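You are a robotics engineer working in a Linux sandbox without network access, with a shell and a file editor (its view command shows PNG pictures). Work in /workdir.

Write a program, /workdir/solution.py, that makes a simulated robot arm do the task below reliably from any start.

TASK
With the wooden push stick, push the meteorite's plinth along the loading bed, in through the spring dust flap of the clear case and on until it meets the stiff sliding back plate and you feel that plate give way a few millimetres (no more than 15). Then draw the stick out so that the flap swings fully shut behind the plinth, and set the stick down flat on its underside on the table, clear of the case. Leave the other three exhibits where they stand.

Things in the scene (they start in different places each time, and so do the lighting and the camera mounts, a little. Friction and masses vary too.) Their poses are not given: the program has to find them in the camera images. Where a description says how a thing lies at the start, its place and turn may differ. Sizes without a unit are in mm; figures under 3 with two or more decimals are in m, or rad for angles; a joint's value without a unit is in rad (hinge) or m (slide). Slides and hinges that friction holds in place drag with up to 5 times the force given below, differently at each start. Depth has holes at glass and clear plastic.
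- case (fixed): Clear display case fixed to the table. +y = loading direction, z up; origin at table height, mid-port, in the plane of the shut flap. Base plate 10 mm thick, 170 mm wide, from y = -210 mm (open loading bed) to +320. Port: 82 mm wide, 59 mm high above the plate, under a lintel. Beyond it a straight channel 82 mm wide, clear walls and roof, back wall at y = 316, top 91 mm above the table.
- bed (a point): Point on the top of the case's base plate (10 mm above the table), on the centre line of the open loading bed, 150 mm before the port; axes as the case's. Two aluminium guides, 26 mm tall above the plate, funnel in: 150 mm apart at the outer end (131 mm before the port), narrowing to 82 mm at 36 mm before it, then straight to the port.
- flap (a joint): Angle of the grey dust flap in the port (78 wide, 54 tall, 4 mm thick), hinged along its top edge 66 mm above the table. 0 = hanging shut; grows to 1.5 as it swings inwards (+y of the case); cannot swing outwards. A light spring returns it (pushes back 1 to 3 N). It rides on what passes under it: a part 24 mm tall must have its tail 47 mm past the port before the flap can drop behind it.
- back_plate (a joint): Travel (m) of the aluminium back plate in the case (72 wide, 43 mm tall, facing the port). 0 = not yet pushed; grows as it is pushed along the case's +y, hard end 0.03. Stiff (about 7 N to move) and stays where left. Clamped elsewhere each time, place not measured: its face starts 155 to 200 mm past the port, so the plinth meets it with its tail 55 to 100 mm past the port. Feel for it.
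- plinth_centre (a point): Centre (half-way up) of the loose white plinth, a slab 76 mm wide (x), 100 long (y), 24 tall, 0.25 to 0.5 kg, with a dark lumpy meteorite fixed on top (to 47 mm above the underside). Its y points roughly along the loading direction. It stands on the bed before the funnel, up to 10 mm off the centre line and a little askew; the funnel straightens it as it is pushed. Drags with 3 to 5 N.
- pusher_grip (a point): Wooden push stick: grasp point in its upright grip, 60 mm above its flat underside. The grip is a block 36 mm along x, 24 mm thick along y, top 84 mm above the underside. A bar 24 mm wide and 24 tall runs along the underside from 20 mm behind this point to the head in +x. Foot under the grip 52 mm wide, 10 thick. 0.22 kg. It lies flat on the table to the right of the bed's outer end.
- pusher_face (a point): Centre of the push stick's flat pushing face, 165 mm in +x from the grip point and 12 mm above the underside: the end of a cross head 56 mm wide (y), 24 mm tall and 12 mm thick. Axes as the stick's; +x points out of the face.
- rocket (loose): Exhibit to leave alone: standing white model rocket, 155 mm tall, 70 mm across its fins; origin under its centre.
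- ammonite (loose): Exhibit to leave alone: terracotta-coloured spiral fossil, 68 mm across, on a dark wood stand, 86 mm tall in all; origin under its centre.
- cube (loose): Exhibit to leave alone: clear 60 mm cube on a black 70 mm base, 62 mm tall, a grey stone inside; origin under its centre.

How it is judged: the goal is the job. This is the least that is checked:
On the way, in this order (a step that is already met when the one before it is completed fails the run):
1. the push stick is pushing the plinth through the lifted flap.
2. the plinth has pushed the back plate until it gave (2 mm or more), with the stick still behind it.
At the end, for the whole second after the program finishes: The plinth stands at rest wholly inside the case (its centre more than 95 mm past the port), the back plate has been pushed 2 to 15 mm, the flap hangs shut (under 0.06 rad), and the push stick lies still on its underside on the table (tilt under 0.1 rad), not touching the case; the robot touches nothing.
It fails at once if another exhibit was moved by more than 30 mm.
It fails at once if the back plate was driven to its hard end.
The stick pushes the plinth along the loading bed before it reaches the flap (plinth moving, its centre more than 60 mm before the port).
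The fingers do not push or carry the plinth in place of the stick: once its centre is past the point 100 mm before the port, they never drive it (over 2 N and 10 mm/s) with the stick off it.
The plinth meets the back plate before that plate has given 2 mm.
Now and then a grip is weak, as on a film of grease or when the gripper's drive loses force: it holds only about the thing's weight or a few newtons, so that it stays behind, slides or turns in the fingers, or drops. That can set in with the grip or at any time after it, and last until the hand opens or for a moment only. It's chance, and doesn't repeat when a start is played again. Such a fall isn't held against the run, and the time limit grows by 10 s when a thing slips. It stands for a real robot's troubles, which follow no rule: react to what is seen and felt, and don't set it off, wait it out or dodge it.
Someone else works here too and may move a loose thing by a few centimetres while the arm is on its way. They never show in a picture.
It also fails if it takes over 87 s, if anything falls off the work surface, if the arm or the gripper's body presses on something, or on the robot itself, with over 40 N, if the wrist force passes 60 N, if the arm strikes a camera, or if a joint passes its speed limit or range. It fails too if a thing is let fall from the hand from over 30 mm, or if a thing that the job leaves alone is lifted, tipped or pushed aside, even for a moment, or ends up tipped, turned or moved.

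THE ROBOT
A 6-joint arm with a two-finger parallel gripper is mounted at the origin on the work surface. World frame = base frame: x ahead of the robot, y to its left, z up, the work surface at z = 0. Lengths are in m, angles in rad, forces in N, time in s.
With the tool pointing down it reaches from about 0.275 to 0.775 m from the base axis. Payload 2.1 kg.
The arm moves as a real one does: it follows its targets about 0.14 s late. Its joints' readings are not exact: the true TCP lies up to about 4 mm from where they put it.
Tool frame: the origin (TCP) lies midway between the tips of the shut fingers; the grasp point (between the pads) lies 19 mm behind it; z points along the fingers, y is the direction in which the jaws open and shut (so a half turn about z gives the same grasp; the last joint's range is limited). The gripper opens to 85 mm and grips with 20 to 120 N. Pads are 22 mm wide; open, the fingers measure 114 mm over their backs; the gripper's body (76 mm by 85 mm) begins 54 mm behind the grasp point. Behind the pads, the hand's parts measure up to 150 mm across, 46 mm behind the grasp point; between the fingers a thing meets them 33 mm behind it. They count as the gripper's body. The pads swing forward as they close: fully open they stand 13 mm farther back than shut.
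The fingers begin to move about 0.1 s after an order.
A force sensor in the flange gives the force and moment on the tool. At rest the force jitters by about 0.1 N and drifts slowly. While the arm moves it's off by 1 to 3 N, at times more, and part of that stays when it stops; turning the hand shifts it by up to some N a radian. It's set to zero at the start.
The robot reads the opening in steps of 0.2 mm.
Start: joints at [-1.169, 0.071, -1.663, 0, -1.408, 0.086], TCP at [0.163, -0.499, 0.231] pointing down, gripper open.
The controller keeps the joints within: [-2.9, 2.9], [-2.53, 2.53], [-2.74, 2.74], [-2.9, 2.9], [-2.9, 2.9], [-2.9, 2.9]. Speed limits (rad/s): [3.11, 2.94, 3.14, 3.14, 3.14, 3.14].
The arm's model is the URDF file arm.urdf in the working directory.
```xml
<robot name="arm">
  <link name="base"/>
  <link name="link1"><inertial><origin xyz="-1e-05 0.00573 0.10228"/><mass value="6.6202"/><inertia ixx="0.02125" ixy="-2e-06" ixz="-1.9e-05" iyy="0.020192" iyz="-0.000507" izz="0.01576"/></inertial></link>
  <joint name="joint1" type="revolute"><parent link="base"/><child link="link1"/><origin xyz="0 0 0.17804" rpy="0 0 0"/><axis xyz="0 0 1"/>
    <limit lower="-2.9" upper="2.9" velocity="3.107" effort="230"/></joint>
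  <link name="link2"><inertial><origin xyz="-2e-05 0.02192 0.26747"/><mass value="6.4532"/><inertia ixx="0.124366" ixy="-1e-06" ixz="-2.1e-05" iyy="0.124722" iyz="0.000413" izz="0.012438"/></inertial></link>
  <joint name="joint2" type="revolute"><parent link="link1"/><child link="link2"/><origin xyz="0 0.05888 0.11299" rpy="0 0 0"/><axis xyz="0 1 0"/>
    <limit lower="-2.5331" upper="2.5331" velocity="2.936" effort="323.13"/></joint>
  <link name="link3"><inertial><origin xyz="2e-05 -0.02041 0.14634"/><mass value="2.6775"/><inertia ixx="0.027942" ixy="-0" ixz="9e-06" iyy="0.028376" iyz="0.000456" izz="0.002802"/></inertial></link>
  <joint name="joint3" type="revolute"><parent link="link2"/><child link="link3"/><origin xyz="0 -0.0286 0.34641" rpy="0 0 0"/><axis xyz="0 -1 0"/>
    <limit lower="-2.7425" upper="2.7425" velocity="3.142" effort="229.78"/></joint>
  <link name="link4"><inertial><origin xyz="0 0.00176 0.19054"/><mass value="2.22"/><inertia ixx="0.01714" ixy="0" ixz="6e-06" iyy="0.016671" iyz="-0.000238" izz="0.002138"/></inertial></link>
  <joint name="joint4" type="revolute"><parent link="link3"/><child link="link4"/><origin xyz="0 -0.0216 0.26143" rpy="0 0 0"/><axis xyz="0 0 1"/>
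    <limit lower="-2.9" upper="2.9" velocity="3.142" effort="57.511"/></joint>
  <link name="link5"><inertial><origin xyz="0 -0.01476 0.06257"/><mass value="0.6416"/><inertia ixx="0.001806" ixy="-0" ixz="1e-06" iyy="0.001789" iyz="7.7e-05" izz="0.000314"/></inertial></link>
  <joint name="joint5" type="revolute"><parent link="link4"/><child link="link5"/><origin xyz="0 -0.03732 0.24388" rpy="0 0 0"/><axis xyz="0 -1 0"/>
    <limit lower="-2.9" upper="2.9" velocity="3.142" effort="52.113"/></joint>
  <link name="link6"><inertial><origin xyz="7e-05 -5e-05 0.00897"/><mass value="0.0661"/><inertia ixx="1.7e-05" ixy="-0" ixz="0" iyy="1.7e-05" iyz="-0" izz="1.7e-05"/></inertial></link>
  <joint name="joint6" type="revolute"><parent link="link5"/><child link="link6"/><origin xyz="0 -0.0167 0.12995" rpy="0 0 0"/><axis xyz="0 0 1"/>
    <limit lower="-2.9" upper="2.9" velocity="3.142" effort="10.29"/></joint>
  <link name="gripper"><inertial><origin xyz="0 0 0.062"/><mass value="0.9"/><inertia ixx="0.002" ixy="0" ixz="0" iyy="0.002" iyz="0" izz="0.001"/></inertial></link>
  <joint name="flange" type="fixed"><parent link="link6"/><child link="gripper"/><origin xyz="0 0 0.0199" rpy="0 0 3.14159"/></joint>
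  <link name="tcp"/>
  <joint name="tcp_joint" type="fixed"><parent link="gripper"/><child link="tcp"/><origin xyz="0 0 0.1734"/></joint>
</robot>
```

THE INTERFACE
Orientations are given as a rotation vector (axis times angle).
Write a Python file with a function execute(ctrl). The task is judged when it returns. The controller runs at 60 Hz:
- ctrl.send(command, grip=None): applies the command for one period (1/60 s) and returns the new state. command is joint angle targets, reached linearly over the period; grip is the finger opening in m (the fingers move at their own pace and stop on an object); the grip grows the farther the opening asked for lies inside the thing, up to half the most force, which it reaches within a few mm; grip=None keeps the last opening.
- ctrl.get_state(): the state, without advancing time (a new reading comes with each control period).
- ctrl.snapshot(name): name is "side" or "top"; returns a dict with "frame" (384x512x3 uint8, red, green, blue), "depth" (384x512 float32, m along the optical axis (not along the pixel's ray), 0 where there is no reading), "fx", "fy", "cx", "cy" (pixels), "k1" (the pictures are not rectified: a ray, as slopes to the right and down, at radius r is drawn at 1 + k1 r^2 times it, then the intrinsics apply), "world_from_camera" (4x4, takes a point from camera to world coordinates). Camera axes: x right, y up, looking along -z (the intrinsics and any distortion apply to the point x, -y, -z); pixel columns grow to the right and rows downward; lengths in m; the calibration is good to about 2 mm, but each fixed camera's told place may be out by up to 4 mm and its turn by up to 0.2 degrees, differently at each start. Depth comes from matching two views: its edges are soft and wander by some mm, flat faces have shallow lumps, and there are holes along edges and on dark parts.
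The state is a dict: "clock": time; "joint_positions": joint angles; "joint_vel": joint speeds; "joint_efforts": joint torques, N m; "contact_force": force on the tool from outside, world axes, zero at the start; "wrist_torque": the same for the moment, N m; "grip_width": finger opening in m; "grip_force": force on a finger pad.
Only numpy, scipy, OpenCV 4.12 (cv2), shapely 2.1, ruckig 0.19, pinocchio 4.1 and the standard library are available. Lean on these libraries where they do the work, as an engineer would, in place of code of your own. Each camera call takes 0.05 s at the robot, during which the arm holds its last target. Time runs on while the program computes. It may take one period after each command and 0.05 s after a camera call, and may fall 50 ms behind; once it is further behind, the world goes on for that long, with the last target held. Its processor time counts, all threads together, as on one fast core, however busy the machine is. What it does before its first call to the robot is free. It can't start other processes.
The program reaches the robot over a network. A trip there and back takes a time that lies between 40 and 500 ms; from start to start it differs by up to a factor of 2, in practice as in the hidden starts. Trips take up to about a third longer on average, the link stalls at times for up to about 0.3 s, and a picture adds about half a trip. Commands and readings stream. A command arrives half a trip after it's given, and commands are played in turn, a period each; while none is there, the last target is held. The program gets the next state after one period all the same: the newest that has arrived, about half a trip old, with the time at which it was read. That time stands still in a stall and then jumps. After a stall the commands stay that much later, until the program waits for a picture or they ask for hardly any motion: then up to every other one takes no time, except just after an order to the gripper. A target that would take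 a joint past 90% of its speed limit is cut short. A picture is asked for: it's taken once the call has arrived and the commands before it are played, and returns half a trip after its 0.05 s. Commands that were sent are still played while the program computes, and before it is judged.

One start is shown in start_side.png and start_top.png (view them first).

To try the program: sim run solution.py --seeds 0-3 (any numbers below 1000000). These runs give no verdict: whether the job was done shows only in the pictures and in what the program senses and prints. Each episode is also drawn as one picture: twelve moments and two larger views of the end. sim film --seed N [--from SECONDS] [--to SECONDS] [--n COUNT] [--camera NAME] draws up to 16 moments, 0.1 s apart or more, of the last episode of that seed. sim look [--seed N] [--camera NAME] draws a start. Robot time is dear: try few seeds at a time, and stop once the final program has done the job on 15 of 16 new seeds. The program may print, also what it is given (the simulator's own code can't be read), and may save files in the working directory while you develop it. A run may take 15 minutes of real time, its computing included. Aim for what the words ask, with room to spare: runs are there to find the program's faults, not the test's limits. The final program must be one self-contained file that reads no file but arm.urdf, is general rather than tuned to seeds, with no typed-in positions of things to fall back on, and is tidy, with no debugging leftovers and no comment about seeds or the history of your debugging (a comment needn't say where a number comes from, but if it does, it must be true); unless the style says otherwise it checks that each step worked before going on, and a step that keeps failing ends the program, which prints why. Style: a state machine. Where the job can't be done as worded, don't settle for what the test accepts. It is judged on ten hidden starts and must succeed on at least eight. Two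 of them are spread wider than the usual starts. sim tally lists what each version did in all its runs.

View /workdir/start_side.png

View /workdir/start_top.png

```bash
cd /workdir; ls -la; sim --help; cat arm.urdf | head -5; nproc; python3 -c "import matplotlib; print('mpl')"
```

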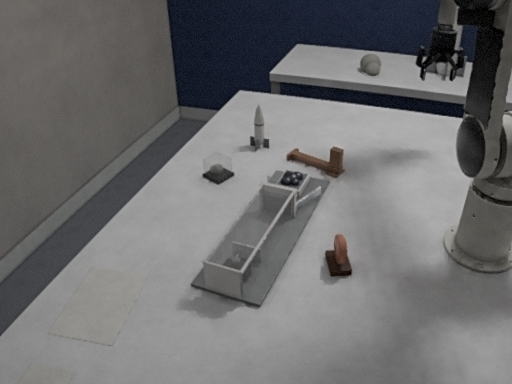

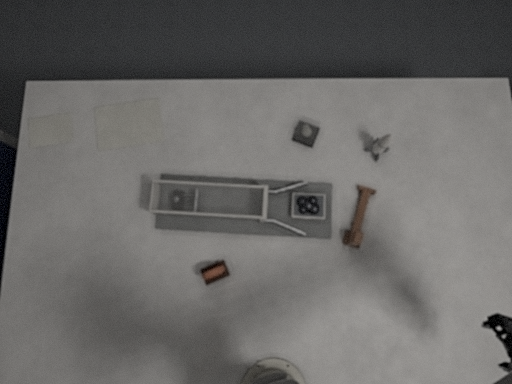

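```text
total 500
drwxr-xr-x  3 agent agent   4096 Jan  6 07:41 .
drwxr-xr-x 23 root  root    4096 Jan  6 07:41 ..
-rw-r--r--  1 agent agent   3038 Jan  1  1970 arm.urdf
drwxr-xr-x  2 agent agent   4096 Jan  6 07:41 pics
-rw-r--r--  1 agent agent 245281 Jan  1  1970 start_side.png
-rw-r--r--  1 agent agent 246654 Jan  1  1970 start_top.png
usage: sim [-h] {run,look,film,tally} ...

positional arguments:
  {run,look,film,tally}

options:
  -h, --help            show this help message and exit
<robot name="arm">
  <link name="base"/>
  <link name="link1"><inertial><origin xyz="-1e-05 0.00573 0.10228"/><mass value="6.6202"/><inertia ixx="0.02125" ixy="-2e-06" ixz="-1.9e-05" iyy="0.020192" iyz="-0.000507" izz="0.01576"/></inertial></link>
  <joint name="joint1" type="revolute"><parent link="base"/><child link="link1"/><origin xyz="0 0 0.17804" rpy="0 0 0"/><axis xyz="0 0 1"/>
    <limit lower="-2.9" upper="2.9" velocity="3.107" effort="230"/></joint>
4
Traceback (most recent call last):
  File "<string>", line 1, in <module>
    import matplotlib; print('mpl')
    ^^^^^^^^^^^^^^^^^
ModuleNotFoundError: No module named 'matplotlib'
```

```bash
cd /workdir; for c in run look film tally; do sim $c --help; done; ls pics; for s in 1 2 3 4 5 6; do sim look --seed $s; done; ls pics
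```

```text
usage: sim run [-h] [--seeds SEEDS] [--film] program

positional arguments:
  program

options:
  -h, --help     show this help message and exit
  --seeds SEEDS
  --film
usage: sim look [-h] [--seed SEED] [--camera CAMERA]

options:
  -h, --help       show this help message and exit
  --seed SEED
  --camera CAMERA
usage: sim film [-h] [--seed SEED] [--from START] [--to STOP] [--n N]
                [--camera CAMERA]

options:
  -h, --help       show this help message and exit
  --seed SEED
  --from START
  --to STOP
  --n N
  --camera CAMERA
usage: sim tally [-h] [program]

positional arguments:
  program

options:
  -h, --help  show this help message and exit
picture: /workdir/pics/look_1.png
picture: /workdir/pics/look_2.png
picture: /workdir/pics/look_3.png
picture: /workdir/pics/look_4.png
picture: /workdir/pics/look_5.png
picture: /workdir/pics/look_6.png
look_1.png
look_2.png
look_3.png
look_4.png
look_5.png
look_6.png
```

```bash
cd /workdir; python3 -c "
import cv2,numpy as np
im=[cv2.imread(f'pics/look_{i}.png') for i in range(1,7)]
print(im[0].shape)
cv2.imwrite('m.png',np.vstack([np.hstack(im[i:i+2]) for i in (0,2,4)]))"
```

View /workdir/m.png

```text
(384, 512, 3)
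```

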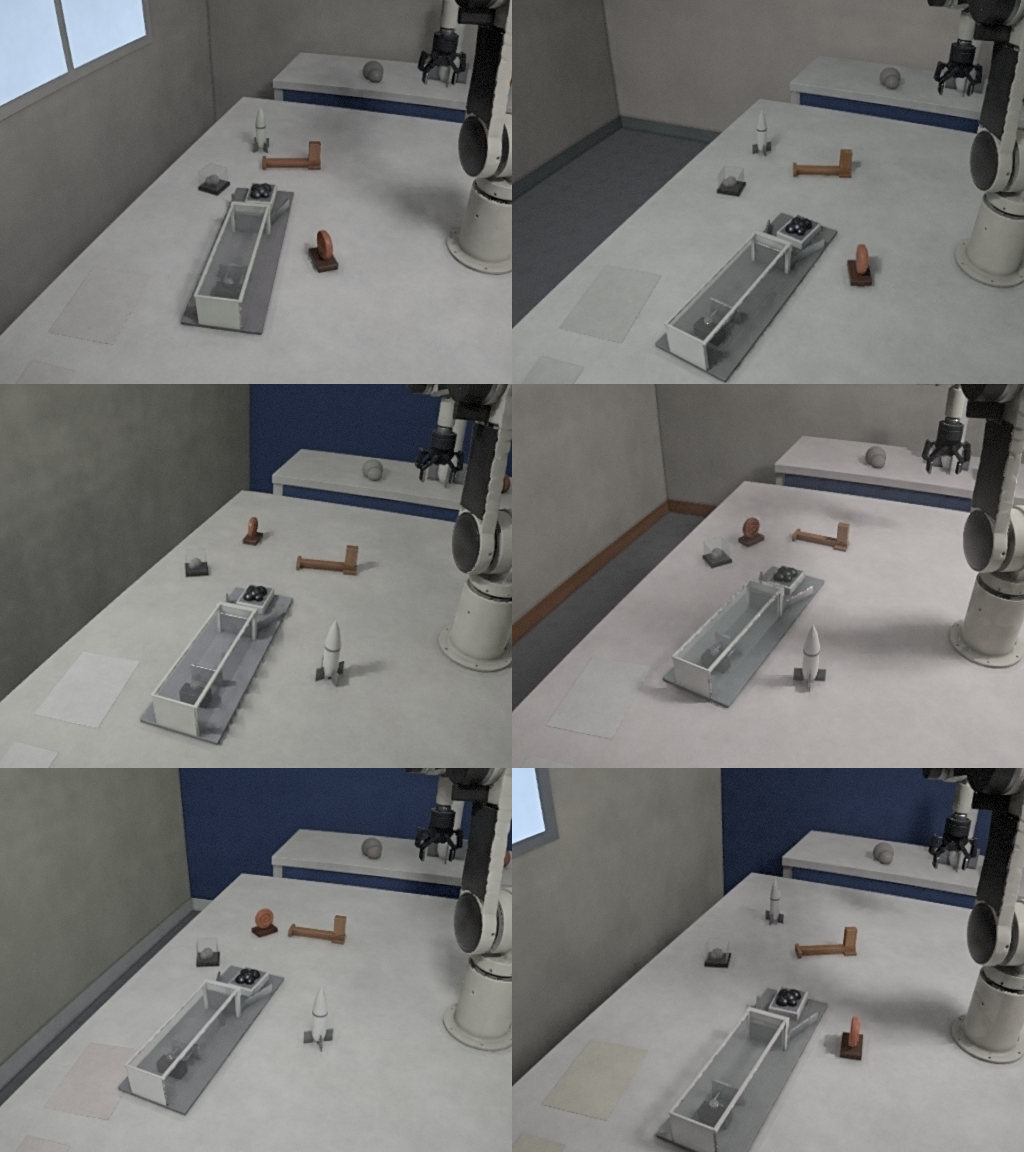

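```bash
cd /workdir; mkdir -p data; cat > grab.py <<'E'
import pickle, glob, time, numpy as np
def execute(ctrl):
    s0=ctrl.get_state()
    out={'top':[ctrl.snapshot('top') for _ in range(3)],'side':[ctrl.snapshot('side') for _ in range(2)],'s0':s0,'s1':ctrl.get_state()}
    key=int(out['top'][0]['world_from_camera'][0,3]*1e6)
    print(key,s0,out['s1']['clock'])
    pickle.dump(out,open(f'data/g_{key}.pkl','wb'))
E
time sim run grab.py --seeds 0-7; ls data
```

```text
seed 0: ran (2.63 s)
  peaks (forces smoothed over 0.04 s; joint_speed as a share of its limit): {'wrist_N': 0.03, 'joint_speed': 0.0}
  printed:
    320483 {'clock': 0.0, 'joint_positions': array([-1.16851122e+00,  7.06232521e-02, -1.66331314e+00,  7.35072784e-05,
           -1.40770674e+00,  8.64712495e-02]), 'joint_vel': array([ 7.89490828e-04, -4.44368697e-04, -1.09796240e-03, -5.44590524e-04,
           -8.33844954e-04,  9.08756740e-05]), 'joint_efforts': array([ 4.88495917e-02, -2.79557392e+01,  2.39661435e+01, -8.47818759e-01,
           -2.04823652e-02,  2.48293619e-02]), 'contact_force': array([0., 0., 0.]), 'wrist_torque': array([-3.41022949e-05, -4.79830184e-04,  2.90254268e-04]), 'grip_force': 0.0, 'grip_width': 0.085417} 1.2417
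seed 1: ran (2.36 s)
  peaks (forces smoothed over 0.04 s; joint_speed as a share of its limit): {'wrist_N': 0.03, 'joint_speed': 0.0}
  printed:
    304561 {'clock': 0.0, 'joint_positions': array([-1.16849775e+00,  7.06355899e-02, -1.66333192e+00,  6.01067335e-05,
           -1.40770294e+00,  8.65068588e-02]), 'joint_vel': array([-1.58769287e-04,  2.24088550e-04, -8.95714864e-04, -3.09541976e-05,
            1.80486695e-03,  1.28736217e-03]), 'joint_efforts': array([  0.06230318, -28.03709295,  23.9968493 ,  -0.83860535,
             0.04807413,   0.05778697]), 'contact_force': array([0., 0., 0.]), 'wrist_torque': array([0.0055615 , 0.00370746, 0.00209564]), 'grip_force': 0.0, 'grip_width': 0.085417} 1.0083
seed 2: ran (2.5 s)
  peaks (forces smoothed over 0.04 s; joint_speed as a share of its limit): {'wrist_N': 0.03, 'joint_speed': 0.0}
  printed:
    314075 {'clock': 0.0, 'joint_positions': array([-1.16847963e+00,  7.06360507e-02, -1.66332326e+00,  7.22518542e-05,
           -1.40771758e+00,  8.65176594e-02]), 'joint_vel': array([-0.00032977, -0.00063206,  0.00114726,  0.00052087,  0.00114043,
           -0.00091742]), 'joint_efforts': array([ 4.90724645e-02, -2.80917799e+01,  2.39637190e+01, -8.49055545e-01,
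           -1.48529574e-02, -4.46761472e-02]), 'contact_force': array([0., 0., 0.]), 'wrist_torque': array([-8.53754067e-05,  8.07965124e-04,  6.09281210e-04]), 'grip_force': 0.0, 'grip_width': 0.085417} 1.1333
seed 3: ran (2.77 s)
  peaks (forces smoothed over 0.04 s; joint_speed as a share of its limit): {'wrist_N': 0.03, 'joint_speed': 0.0}
  printed:
    328389 {'clock': 0.0, 'joint_positions': array([-1.16849269e+00,  7.06336283e-02, -1.66333670e+00,  7.07219247e-05,
           -1.40768482e+00,  8.64997652e-02]), 'joint_vel': array([-5.55596520e-04,  6.67500926e-04,  4.25322390e-04,  7.93834855e-04,
            3.86448258e-05, -5.95399861e-04]), 'joint_efforts': array([-2.85291292e-03, -2.81836593e+01,  2.39497423e+01, -7.79452820e-01,
            1.44230325e-02, -8.88354986e-03]), 'contact_force': array([0., 0., 0.]), 'wrist_torque': array([-0.00437826,  0.00068576,  0.00333766]), 'grip_force': 0.0, 'grip_width': 0.085417} 1.3917
seed 4: ran (2.78 s)
  peaks (forces smoothed over 0.04 s; joint_speed as a share of its limit): {'wrist_N': 0.03, 'joint_speed': 0.0}
  printed:
    306699 {'clock': 0.0, 'joint_positions': array([-1.16849458e+00,  7.06361567e-02, -1.66332706e+00,  8.15167340e-05,
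           -1.40770013e+00,  8.64988475e-02]), 'joint_vel': array([-4.60894549e-05,  3.07076389e-04, -1.14781751e-04, -5.85971397e-04,
           -3.23367360e-04,  4.17061286e-04]), 'joint_efforts': array([  0.03825292, -28.13991617,  23.94946439,  -0.82445285,
            -0.07033607,  -0.03393632]), 'contact_force': array([0., 0., 0.]), 'wrist_torque': array([ 0.00077667, -0.00145263,  0.0067976 ]), 'grip_force': 0.0, 'grip_width': 0.085417} 1.4083
seed 5: ran (2.47 s)
  peaks (forces smoothed over 0.04 s; joint_speed as a share of its limit): {'wrist_N': 0.03, 'joint_speed': 0.0}
  printed:
    315292 {'clock': 0.0, 'joint_positions': array([-1.16849168e+00,  7.06218817e-02, -1.66333056e+00,  5.01917007e-05,
           -1.40769757e+00,  8.64819315e-02]), 'joint_vel': array([ 4.76391950e-04,  1.42956158e-03, -3.93272285e-04, -1.19778229e-03,
            7.32161455e-04,  6.93153695e-05]), 'joint_efforts': array([  0.04438957, -28.25362245,  23.88732429,  -0.7958581 ,
            -0.08698727,   0.0288968 ]), 'contact_force': array([0., 0., 0.]), 'wrist_torque': array([-0.00654195, -0.00230088, -0.00055812]), 'grip_force': 0.0, 'grip_width': 0.085417} 1.1167
seed 6: ran (2.58 s)
  peaks (forces smoothed over 0.04 s; joint_speed as a share of its limit): {'wrist_N': 0.03, 'joint_speed': 0.0}
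  printed:
    343051 {'clock': 0.0, 'joint_positions': array([-1.16851243e+00,  7.06196705e-02, -1.66333105e+00,  6.49463506e-05,
           -1.40772206e+00,  8.65153357e-02]), 'joint_vel': array([-0.00063752,  0.00116462,  0.00037628, -0.00069424, -0.00012977,
            0.00051936]), 'joint_efforts': array([ 1.89611941e-02, -2.81464642e+01,  2.39596143e+01, -7.66313605e-01,
            4.45215680e-02,  2.77551237e-02]), 'contact_force': array([0., 0., 0.]), 'wrist_torque': array([ 0.00080915, -0.00437798,  0.00301878]), 'grip_force': 0.0, 'grip_width': 0.085417} 1.225
seed 7: ran (2.89 s)
  peaks (forces smoothed over 0.04 s; joint_speed as a share of its limit): {'wrist_N': 0.03, 'joint_speed': 0.0}
  printed:
    304159 {'clock': 0.0, 'joint_positions': array([-1.16850749e+00,  7.06366158e-02, -1.66333392e+00,  4.50217320e-05,
           -1.40770002e+00,  8.64862912e-02]), 'joint_vel': array([-4.43032354e-04,  3.41614707e-05,  3.47708431e-04,  1.49609831e-04,
            1.44657527e-03, -7.01766816e-04]), 'joint_efforts': array([  0.03664199, -28.07651672,  23.90932891,  -0.70714761,
            -0.06239044,  -0.08626493]), 'contact_force': array([0., 0., 0.]), 'wrist_torque': array([ 0.00515912, -0.00179825, -0.00476343]), 'grip_force': 0.0, 'grip_width': 0.085417} 1.5
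8 run
g_304159.pkl
g_304561.pkl
g_306699.pkl
g_314075.pkl
g_315292.pkl
g_320483.pkl
g_328389.pkl
g_343051.pkl

real	0m11.756s
user	0m0.033s
sys	0m0.008s
```

```bash
cd /workdir; i=0; for k in 320483 304561 314075 328389 306699 315292 343051 304159; do mv data/g_$k.pkl data/s$i.pkl; i=$((i+1)); done
cat > viz.py <<'E'
import pickle,cv2,numpy as np
def cloud(s):
    h,w=s['depth'].shape
    u,v=np.meshgrid(np.arange(w),np.arange(h))
    xd=(u-s['cx'])/s['fx']; yd=(v-s['cy'])/s['fy']
    x,y=xd.copy(),yd.copy()
    for _ in range(6):
        f=1+s['k1']*(x*x+y*y); x=xd/f;y=yd/f
    d=s['depth']; P=np.stack([x*d,-y*d,-d],-1); T=s['world_from_camera']
    return P@T[:3,:3].T+T[:3,3]
if __name__=='__main__':
  for n in (0,3):
    D=pickle.load(open(f'data/s{n}.pkl','rb'))
    rows=[]
    for c,(x0,y0) in (('top',(120,100)),('side',(150,90))):
        s=D[c][0]; print({k:v for k,v in s.items() if k not in('frame','depth')})
        print('temporal',np.median(np.abs(D[c][0]['depth']-D[c][1]['depth'])), np.abs(D[c][0]['frame'].astype(int)-D[c][1]['frame']).mean())
        z=cloud(s)[...,2]
        zi=cv2.applyColorMap(np.clip((z+.01)/.11*255,0,255).astype(np.uint8),cv2.COLORMAP_TURBO); zi[s['depth']==0]=0
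        f=lambda a:cv2.resize(a[y0:y0+230,x0:x0+320],None,fx=3,fy=3,interpolation=cv2.INTER_NEAREST)
        rows.append(np.hstack([f(cv2.convertScaleAbs(s['frame'][...,::-1],alpha=1.4)),f(zi)]))
    cv2.imwrite(f'v{n}.png',np.vstack(rows))
E
python3 viz.py
```

View /workdir/v0.png

View /workdir/v3.png

```text
{'fx': 391.6216584493631, 'fy': 391.6216584493631, 'cx': 261.09466516371003, 'cy': 188.9797742626717, 'k1': -0.015152733602275287, 'world_from_camera': array([[-0.02260075,  0.97356011, -0.22731017,  0.32048308],
       [-0.9997422 , -0.02250353,  0.0030196 ,  0.02557429],
       [-0.00217551,  0.22731982,  0.97381773,  1.18073131],
       [ 0.        ,  0.        ,  0.        ,  1.        ]])}
temporal 0.0028818846 2.6442379421657987
{'fx': 470.14245030107776, 'fy': 470.14245030107776, 'cx': 258.70086886070504, 'cy': 195.21799664206776, 'k1': -0.14469833410227645, 'world_from_camera': array([[-0.93320775,  0.20306138, -0.29646143,  0.21956491],
       [-0.35901545, -0.49197194,  0.79314029,  0.99430581],
       [ 0.01520546,  0.8465989 ,  0.5320142 ,  0.71789352],
       [ 0.        ,  0.        ,  0.        ,  1.        ]])}
temporal 0.0042767525 1.7286919487847223
{'fx': 391.6216584493631, 'fy': 391.6216584493631, 'cx': 261.09466516371003, 'cy': 188.9797742626717, 'k1': -0.015152733602275287, 'world_from_camera': array([[ 0.08962142,  0.97557102, -0.20057214,  0.32838916],
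       [-0.99595203,  0.0891775 , -0.011266  ,  0.03638087],
       [ 0.00689574,  0.2007699 ,  0.97961416,  1.20778585],
       [ 0.        ,  0.        ,  0.        ,  1.        ]])}
temporal 0.0030041933 2.787143283420139
{'fx': 470.14245030107776, 'fy': 470.14245030107776, 'cx': 258.70086886070504, 'cy': 195.21799664206776, 'k1': -0.14469833410227645, 'world_from_camera': array([[-0.93634579,  0.18677126, -0.29727607,  0.199156  ],
       [-0.35095829, -0.47574091,  0.8065351 ,  1.01624291],
       [ 0.00921119,  0.85952724,  0.51100692,  0.7176457 ],
       [ 0.        ,  0.        ,  0.        ,  1.        ]])}
temporal 0.0041030943 1.7465074327256944
```

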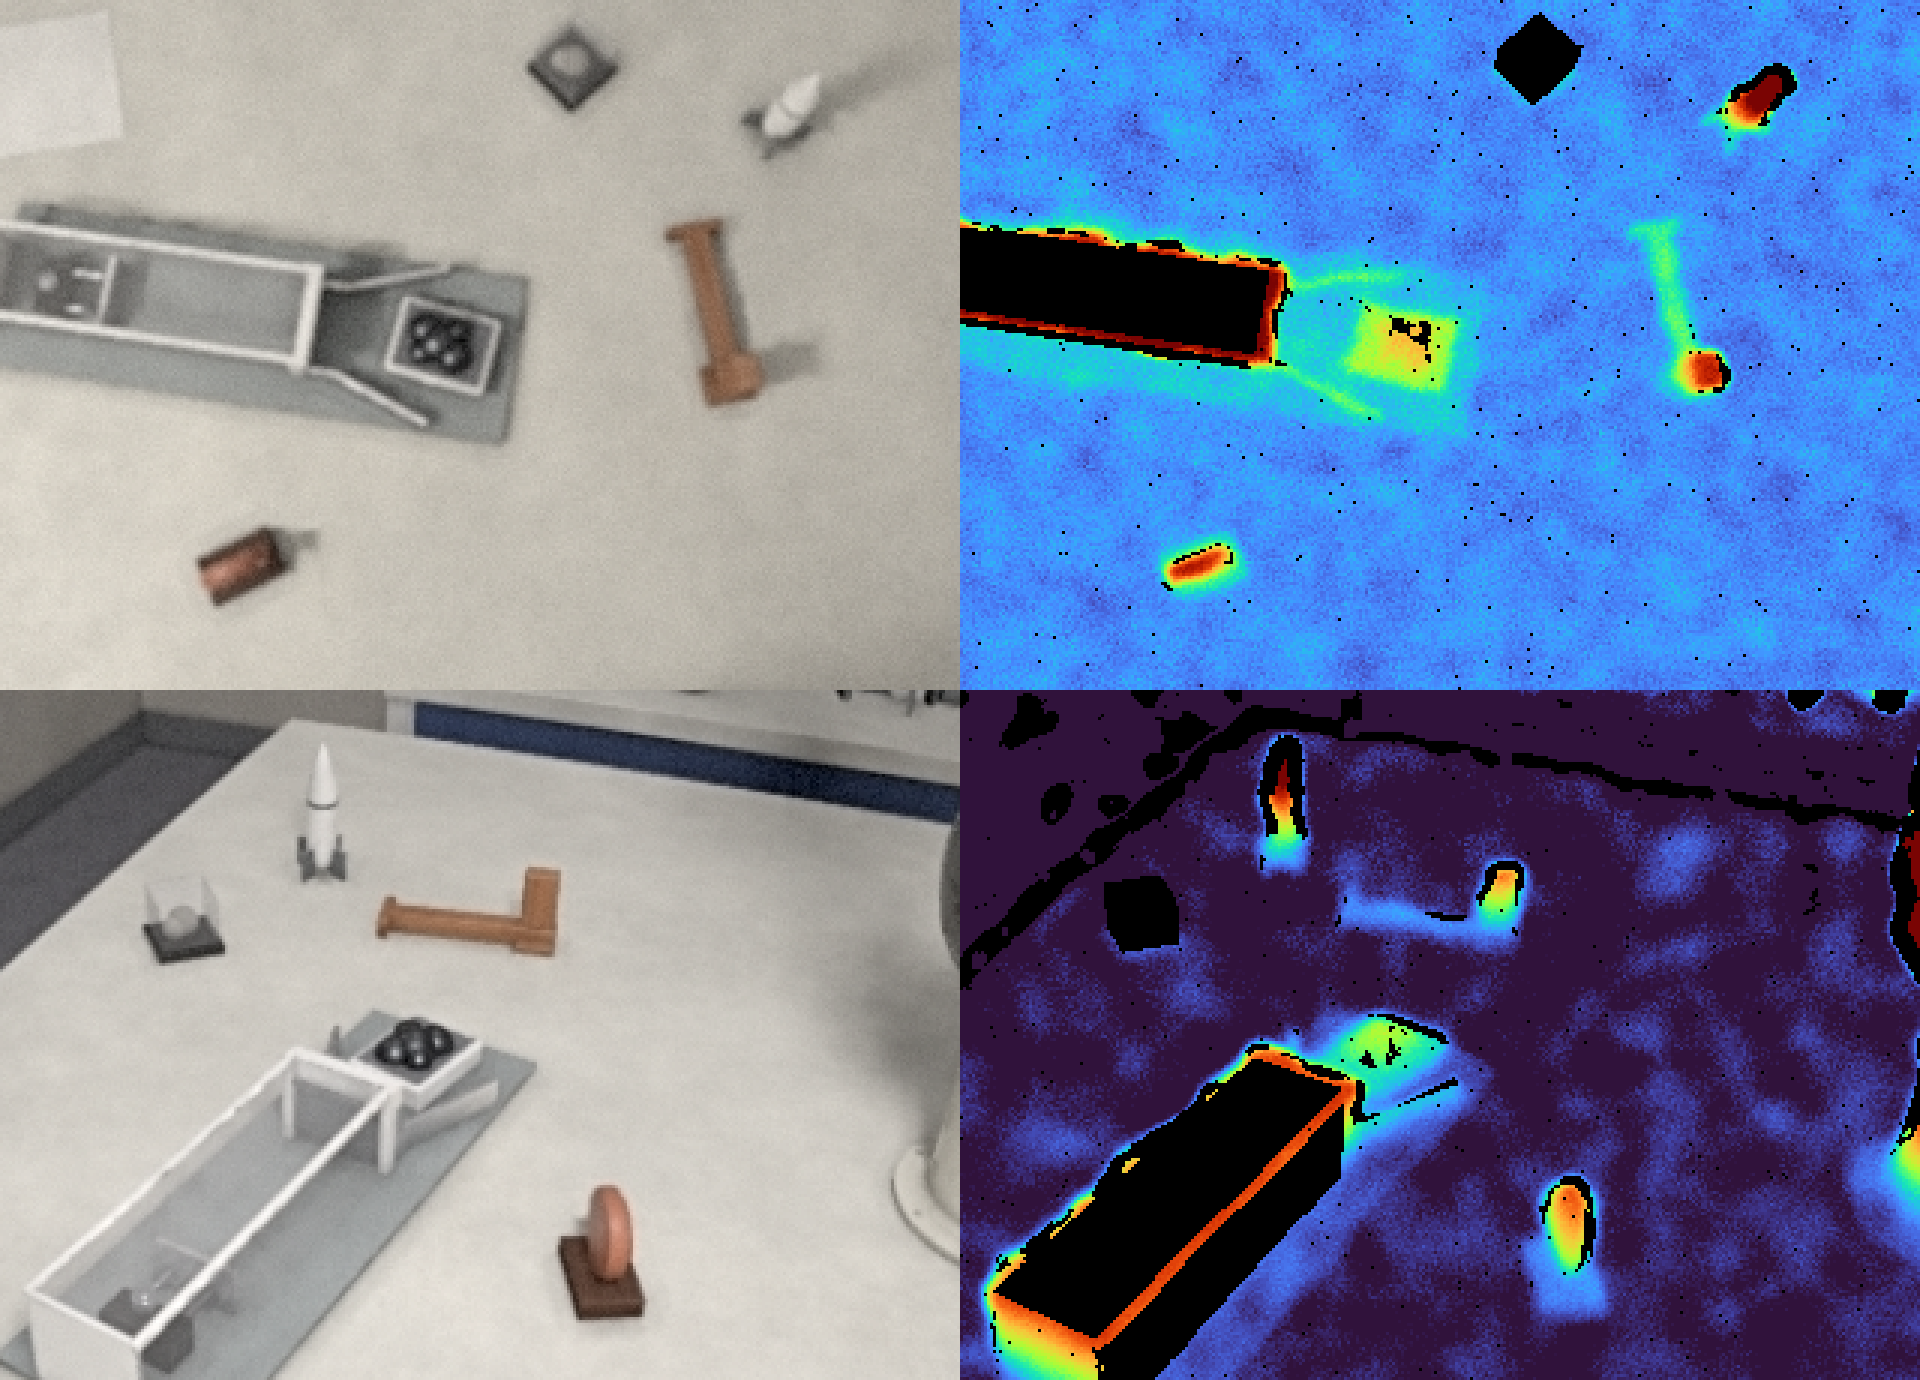

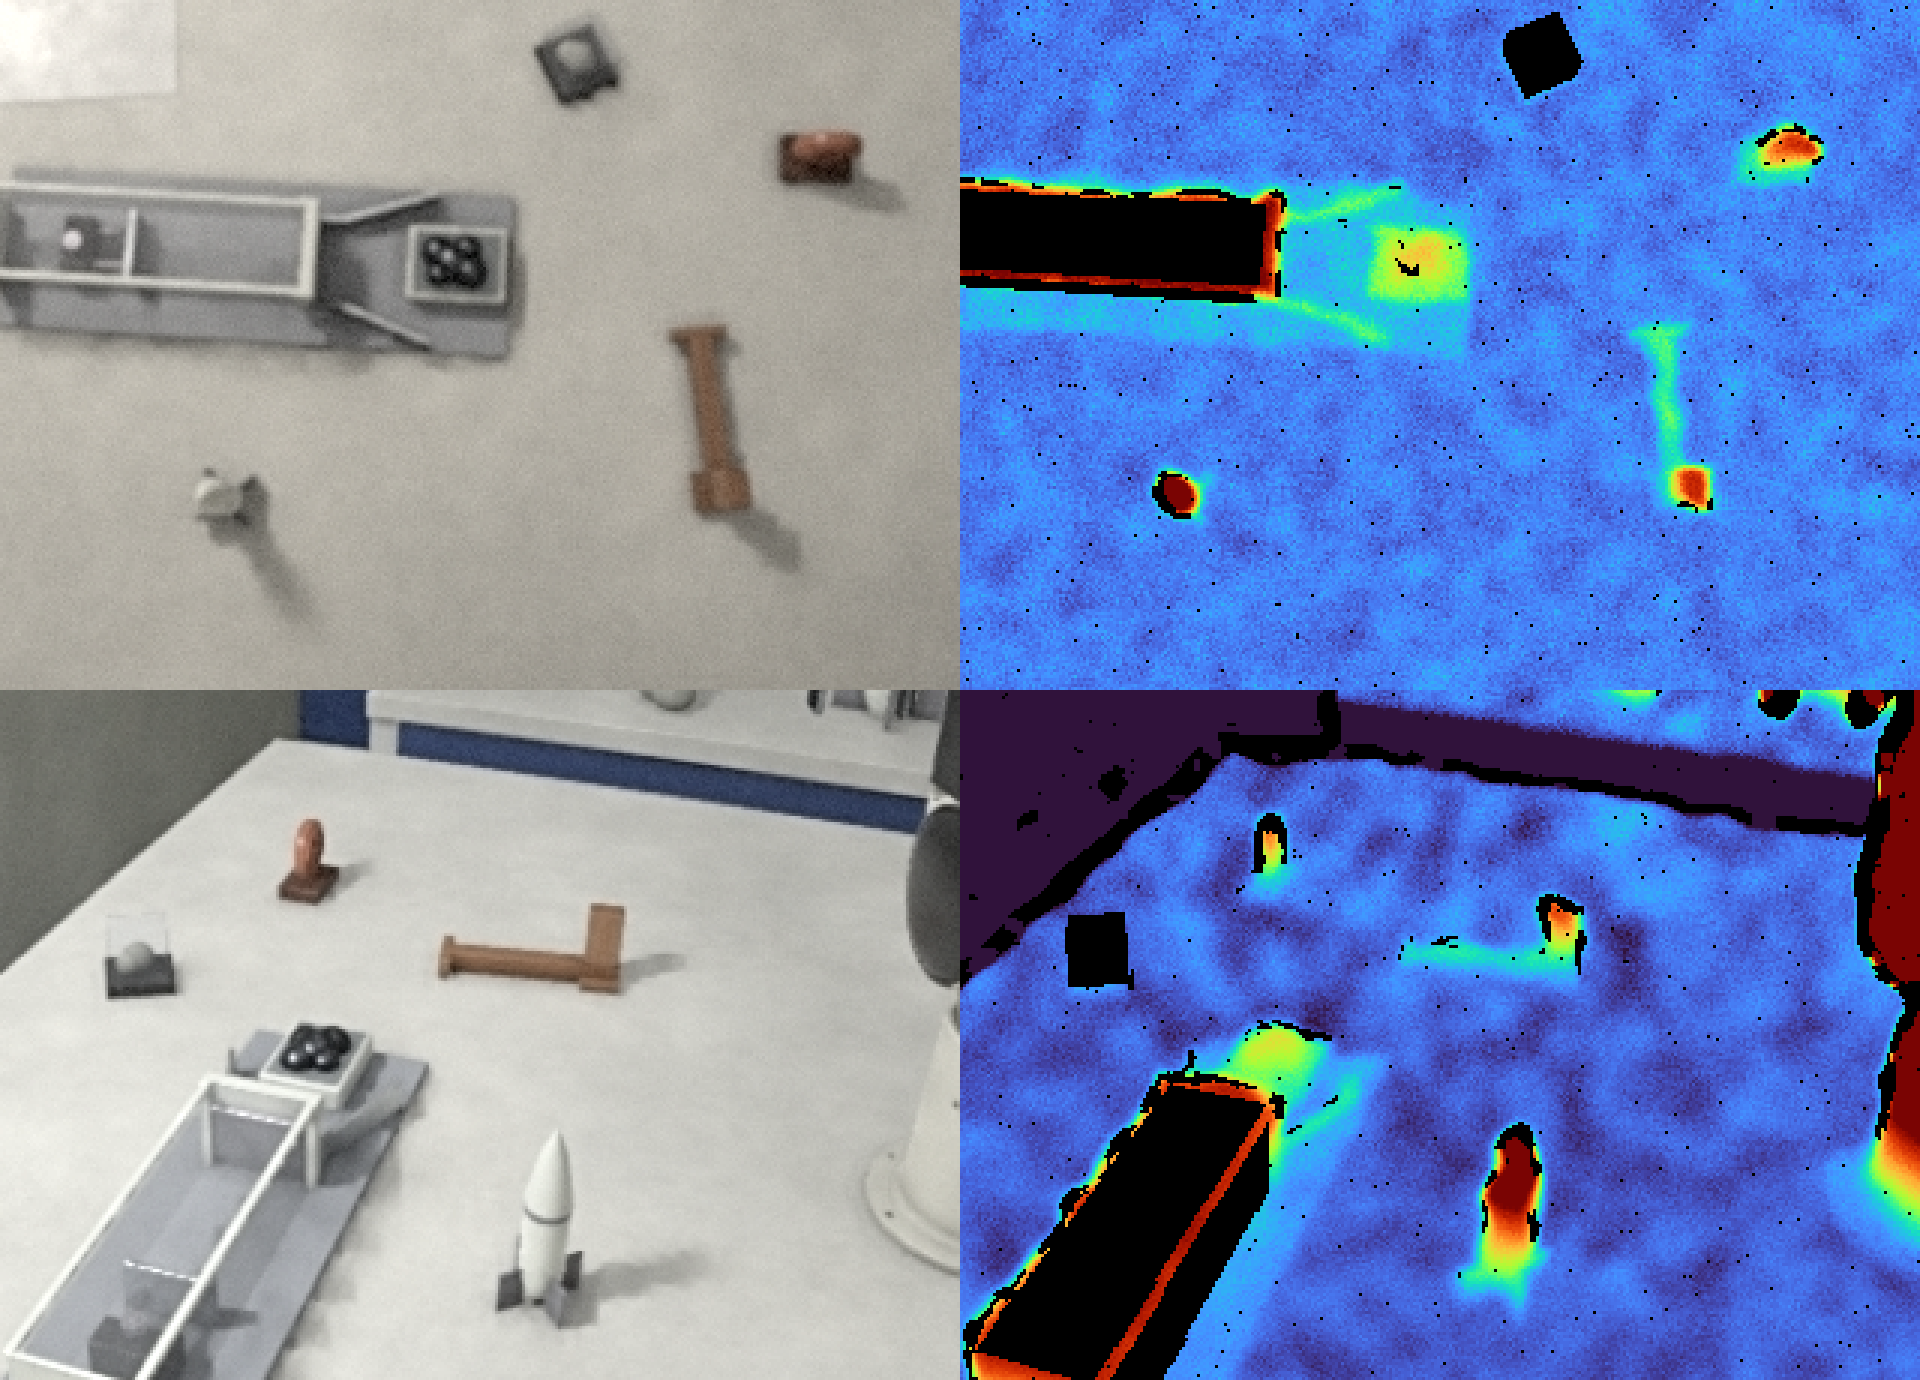

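```bash
cd /workdir; cat > o.py <<'E'
import pickle,cv2,numpy as np
from viz import cloud
def proj(s,P):
    T=s['world_from_camera']; c=(P-T[:3,3])@T[:3,:3]
    x=c[...,0]/-c[...,2]; y=c[...,1]/c[...,2]; f=1+s['k1']*(x*x+y*y)
    return np.stack([s['fx']*x*f+s['cx'],s['fy']*y*f+s['cy']],-1)
def onplane(s,uv,z):
    xd=(uv[:,0]-s['cx'])/s['fx']; yd=(uv[:,1]-s['cy'])/s['fy'];f=1+s['k1']*(xd*xd+yd*yd)
    T=s['world_from_camera']; r=np.stack([xd/f,-yd/f,-np.ones_like(xd)],-1)@T[:3,:3].T
    return T[:3,3]+r*((z-T[2,3])/r[:,2])[:,None]
rows=[]
for n in range(8):
    D=pickle.load(open(f'data/s{n}.pkl','rb')); s=D['top'][0]
    img=np.mean([t['frame'] for t in D['top']],0).astype(np.float32)
    h=cv2.morphologyEx((s['depth']==0).astype(np.uint8),cv2.MORPH_OPEN,np.ones((7,7)))
    k,l,st,c=cv2.connectedComponentsWithStats(h); i=1+np.argmax(st[1:,4]); 
    P=onplane(s,np.argwhere(l==i)[:,::-1].astype(float),.091)
    (cx,cy),(w,hh),a=cv2.minAreaRect(P[:,:2].astype(np.float32)); a=np.radians(a)
    if w<hh: a+=np.pi/2
    ey=np.array([np.cos(a),np.sin(a),0]); ey*=np.sign(ey[1]); ex=np.array([ey[1],-ey[0],0])
    print(n,cx,cy,w,hh,np.degrees(np.arctan2(ex[1],ex[0])),st[1:,4])
    o=np.array([cx,cy,0])-ey*.16
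    Y,X=np.meshgrid(np.arange(-.25,.35,.0007),np.arange(-.1,.1,.001*.7))
    r=[]
    for z in(.091,.036):
        uv=proj(s,o+X[...,None]*ex+Y[...,None]*ey+[0,0,z]).astype(np.float32)
        r.append(cv2.convertScaleAbs(cv2.remap(img,uv[...,0],uv[...,1],cv2.INTER_CUBIC)[...,::-1],alpha=1.4))
    rows.append(np.hstack(r))
cv2.imwrite('m.png',np.vstack(rows[:5]));cv2.imwrite('m2.png',np.vstack(rows[5:]))
E
python3 o.py
```

View /workdir/m.png

View /workdir/m2.png

```text
0 0.5628585815429688 0.29497915506362915 0.3171508312225342 0.08191372454166412 -10.002960205078125 [  56   91   64  488   69 3082   82   49   28   28]
1 0.5446253418922424 0.2779149115085602 0.0823882445693016 0.31688597798347473 8.921782493591296 [  77   63  434   32 2973]
2 0.5434004068374634 0.37352585792541504 0.31863993406295776 0.08823122829198837 -8.488769531249996 [  94   63  450   43 3111   49   39]
3 0.5630325675010681 0.3292236924171448 0.08511778712272644 0.3210985064506531 3.273470401763917 [  56   56   98  476  108 2908   70  104]
4 0.5869761109352112 0.22020089626312256 0.3195188641548157 0.08377552032470703 -8.837478637695314 [  56  458 2835]
5 0.6425231099128723 0.308152973651886 0.3138641119003296 0.08407454192638397 -4.329452514648438 [ 469   28   49 2850  114   40]
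6 0.5074293613433838 0.38137683272361755 0.32128292322158813 0.08180516213178635 -2.5183563232421897 [  70   28  459 3178   84   56]
7 0.4830642640590668 0.3389434814453125 0.3207859396934509 0.0863574743270874 -6.160102844238278 [  49   56  486 3162]
```

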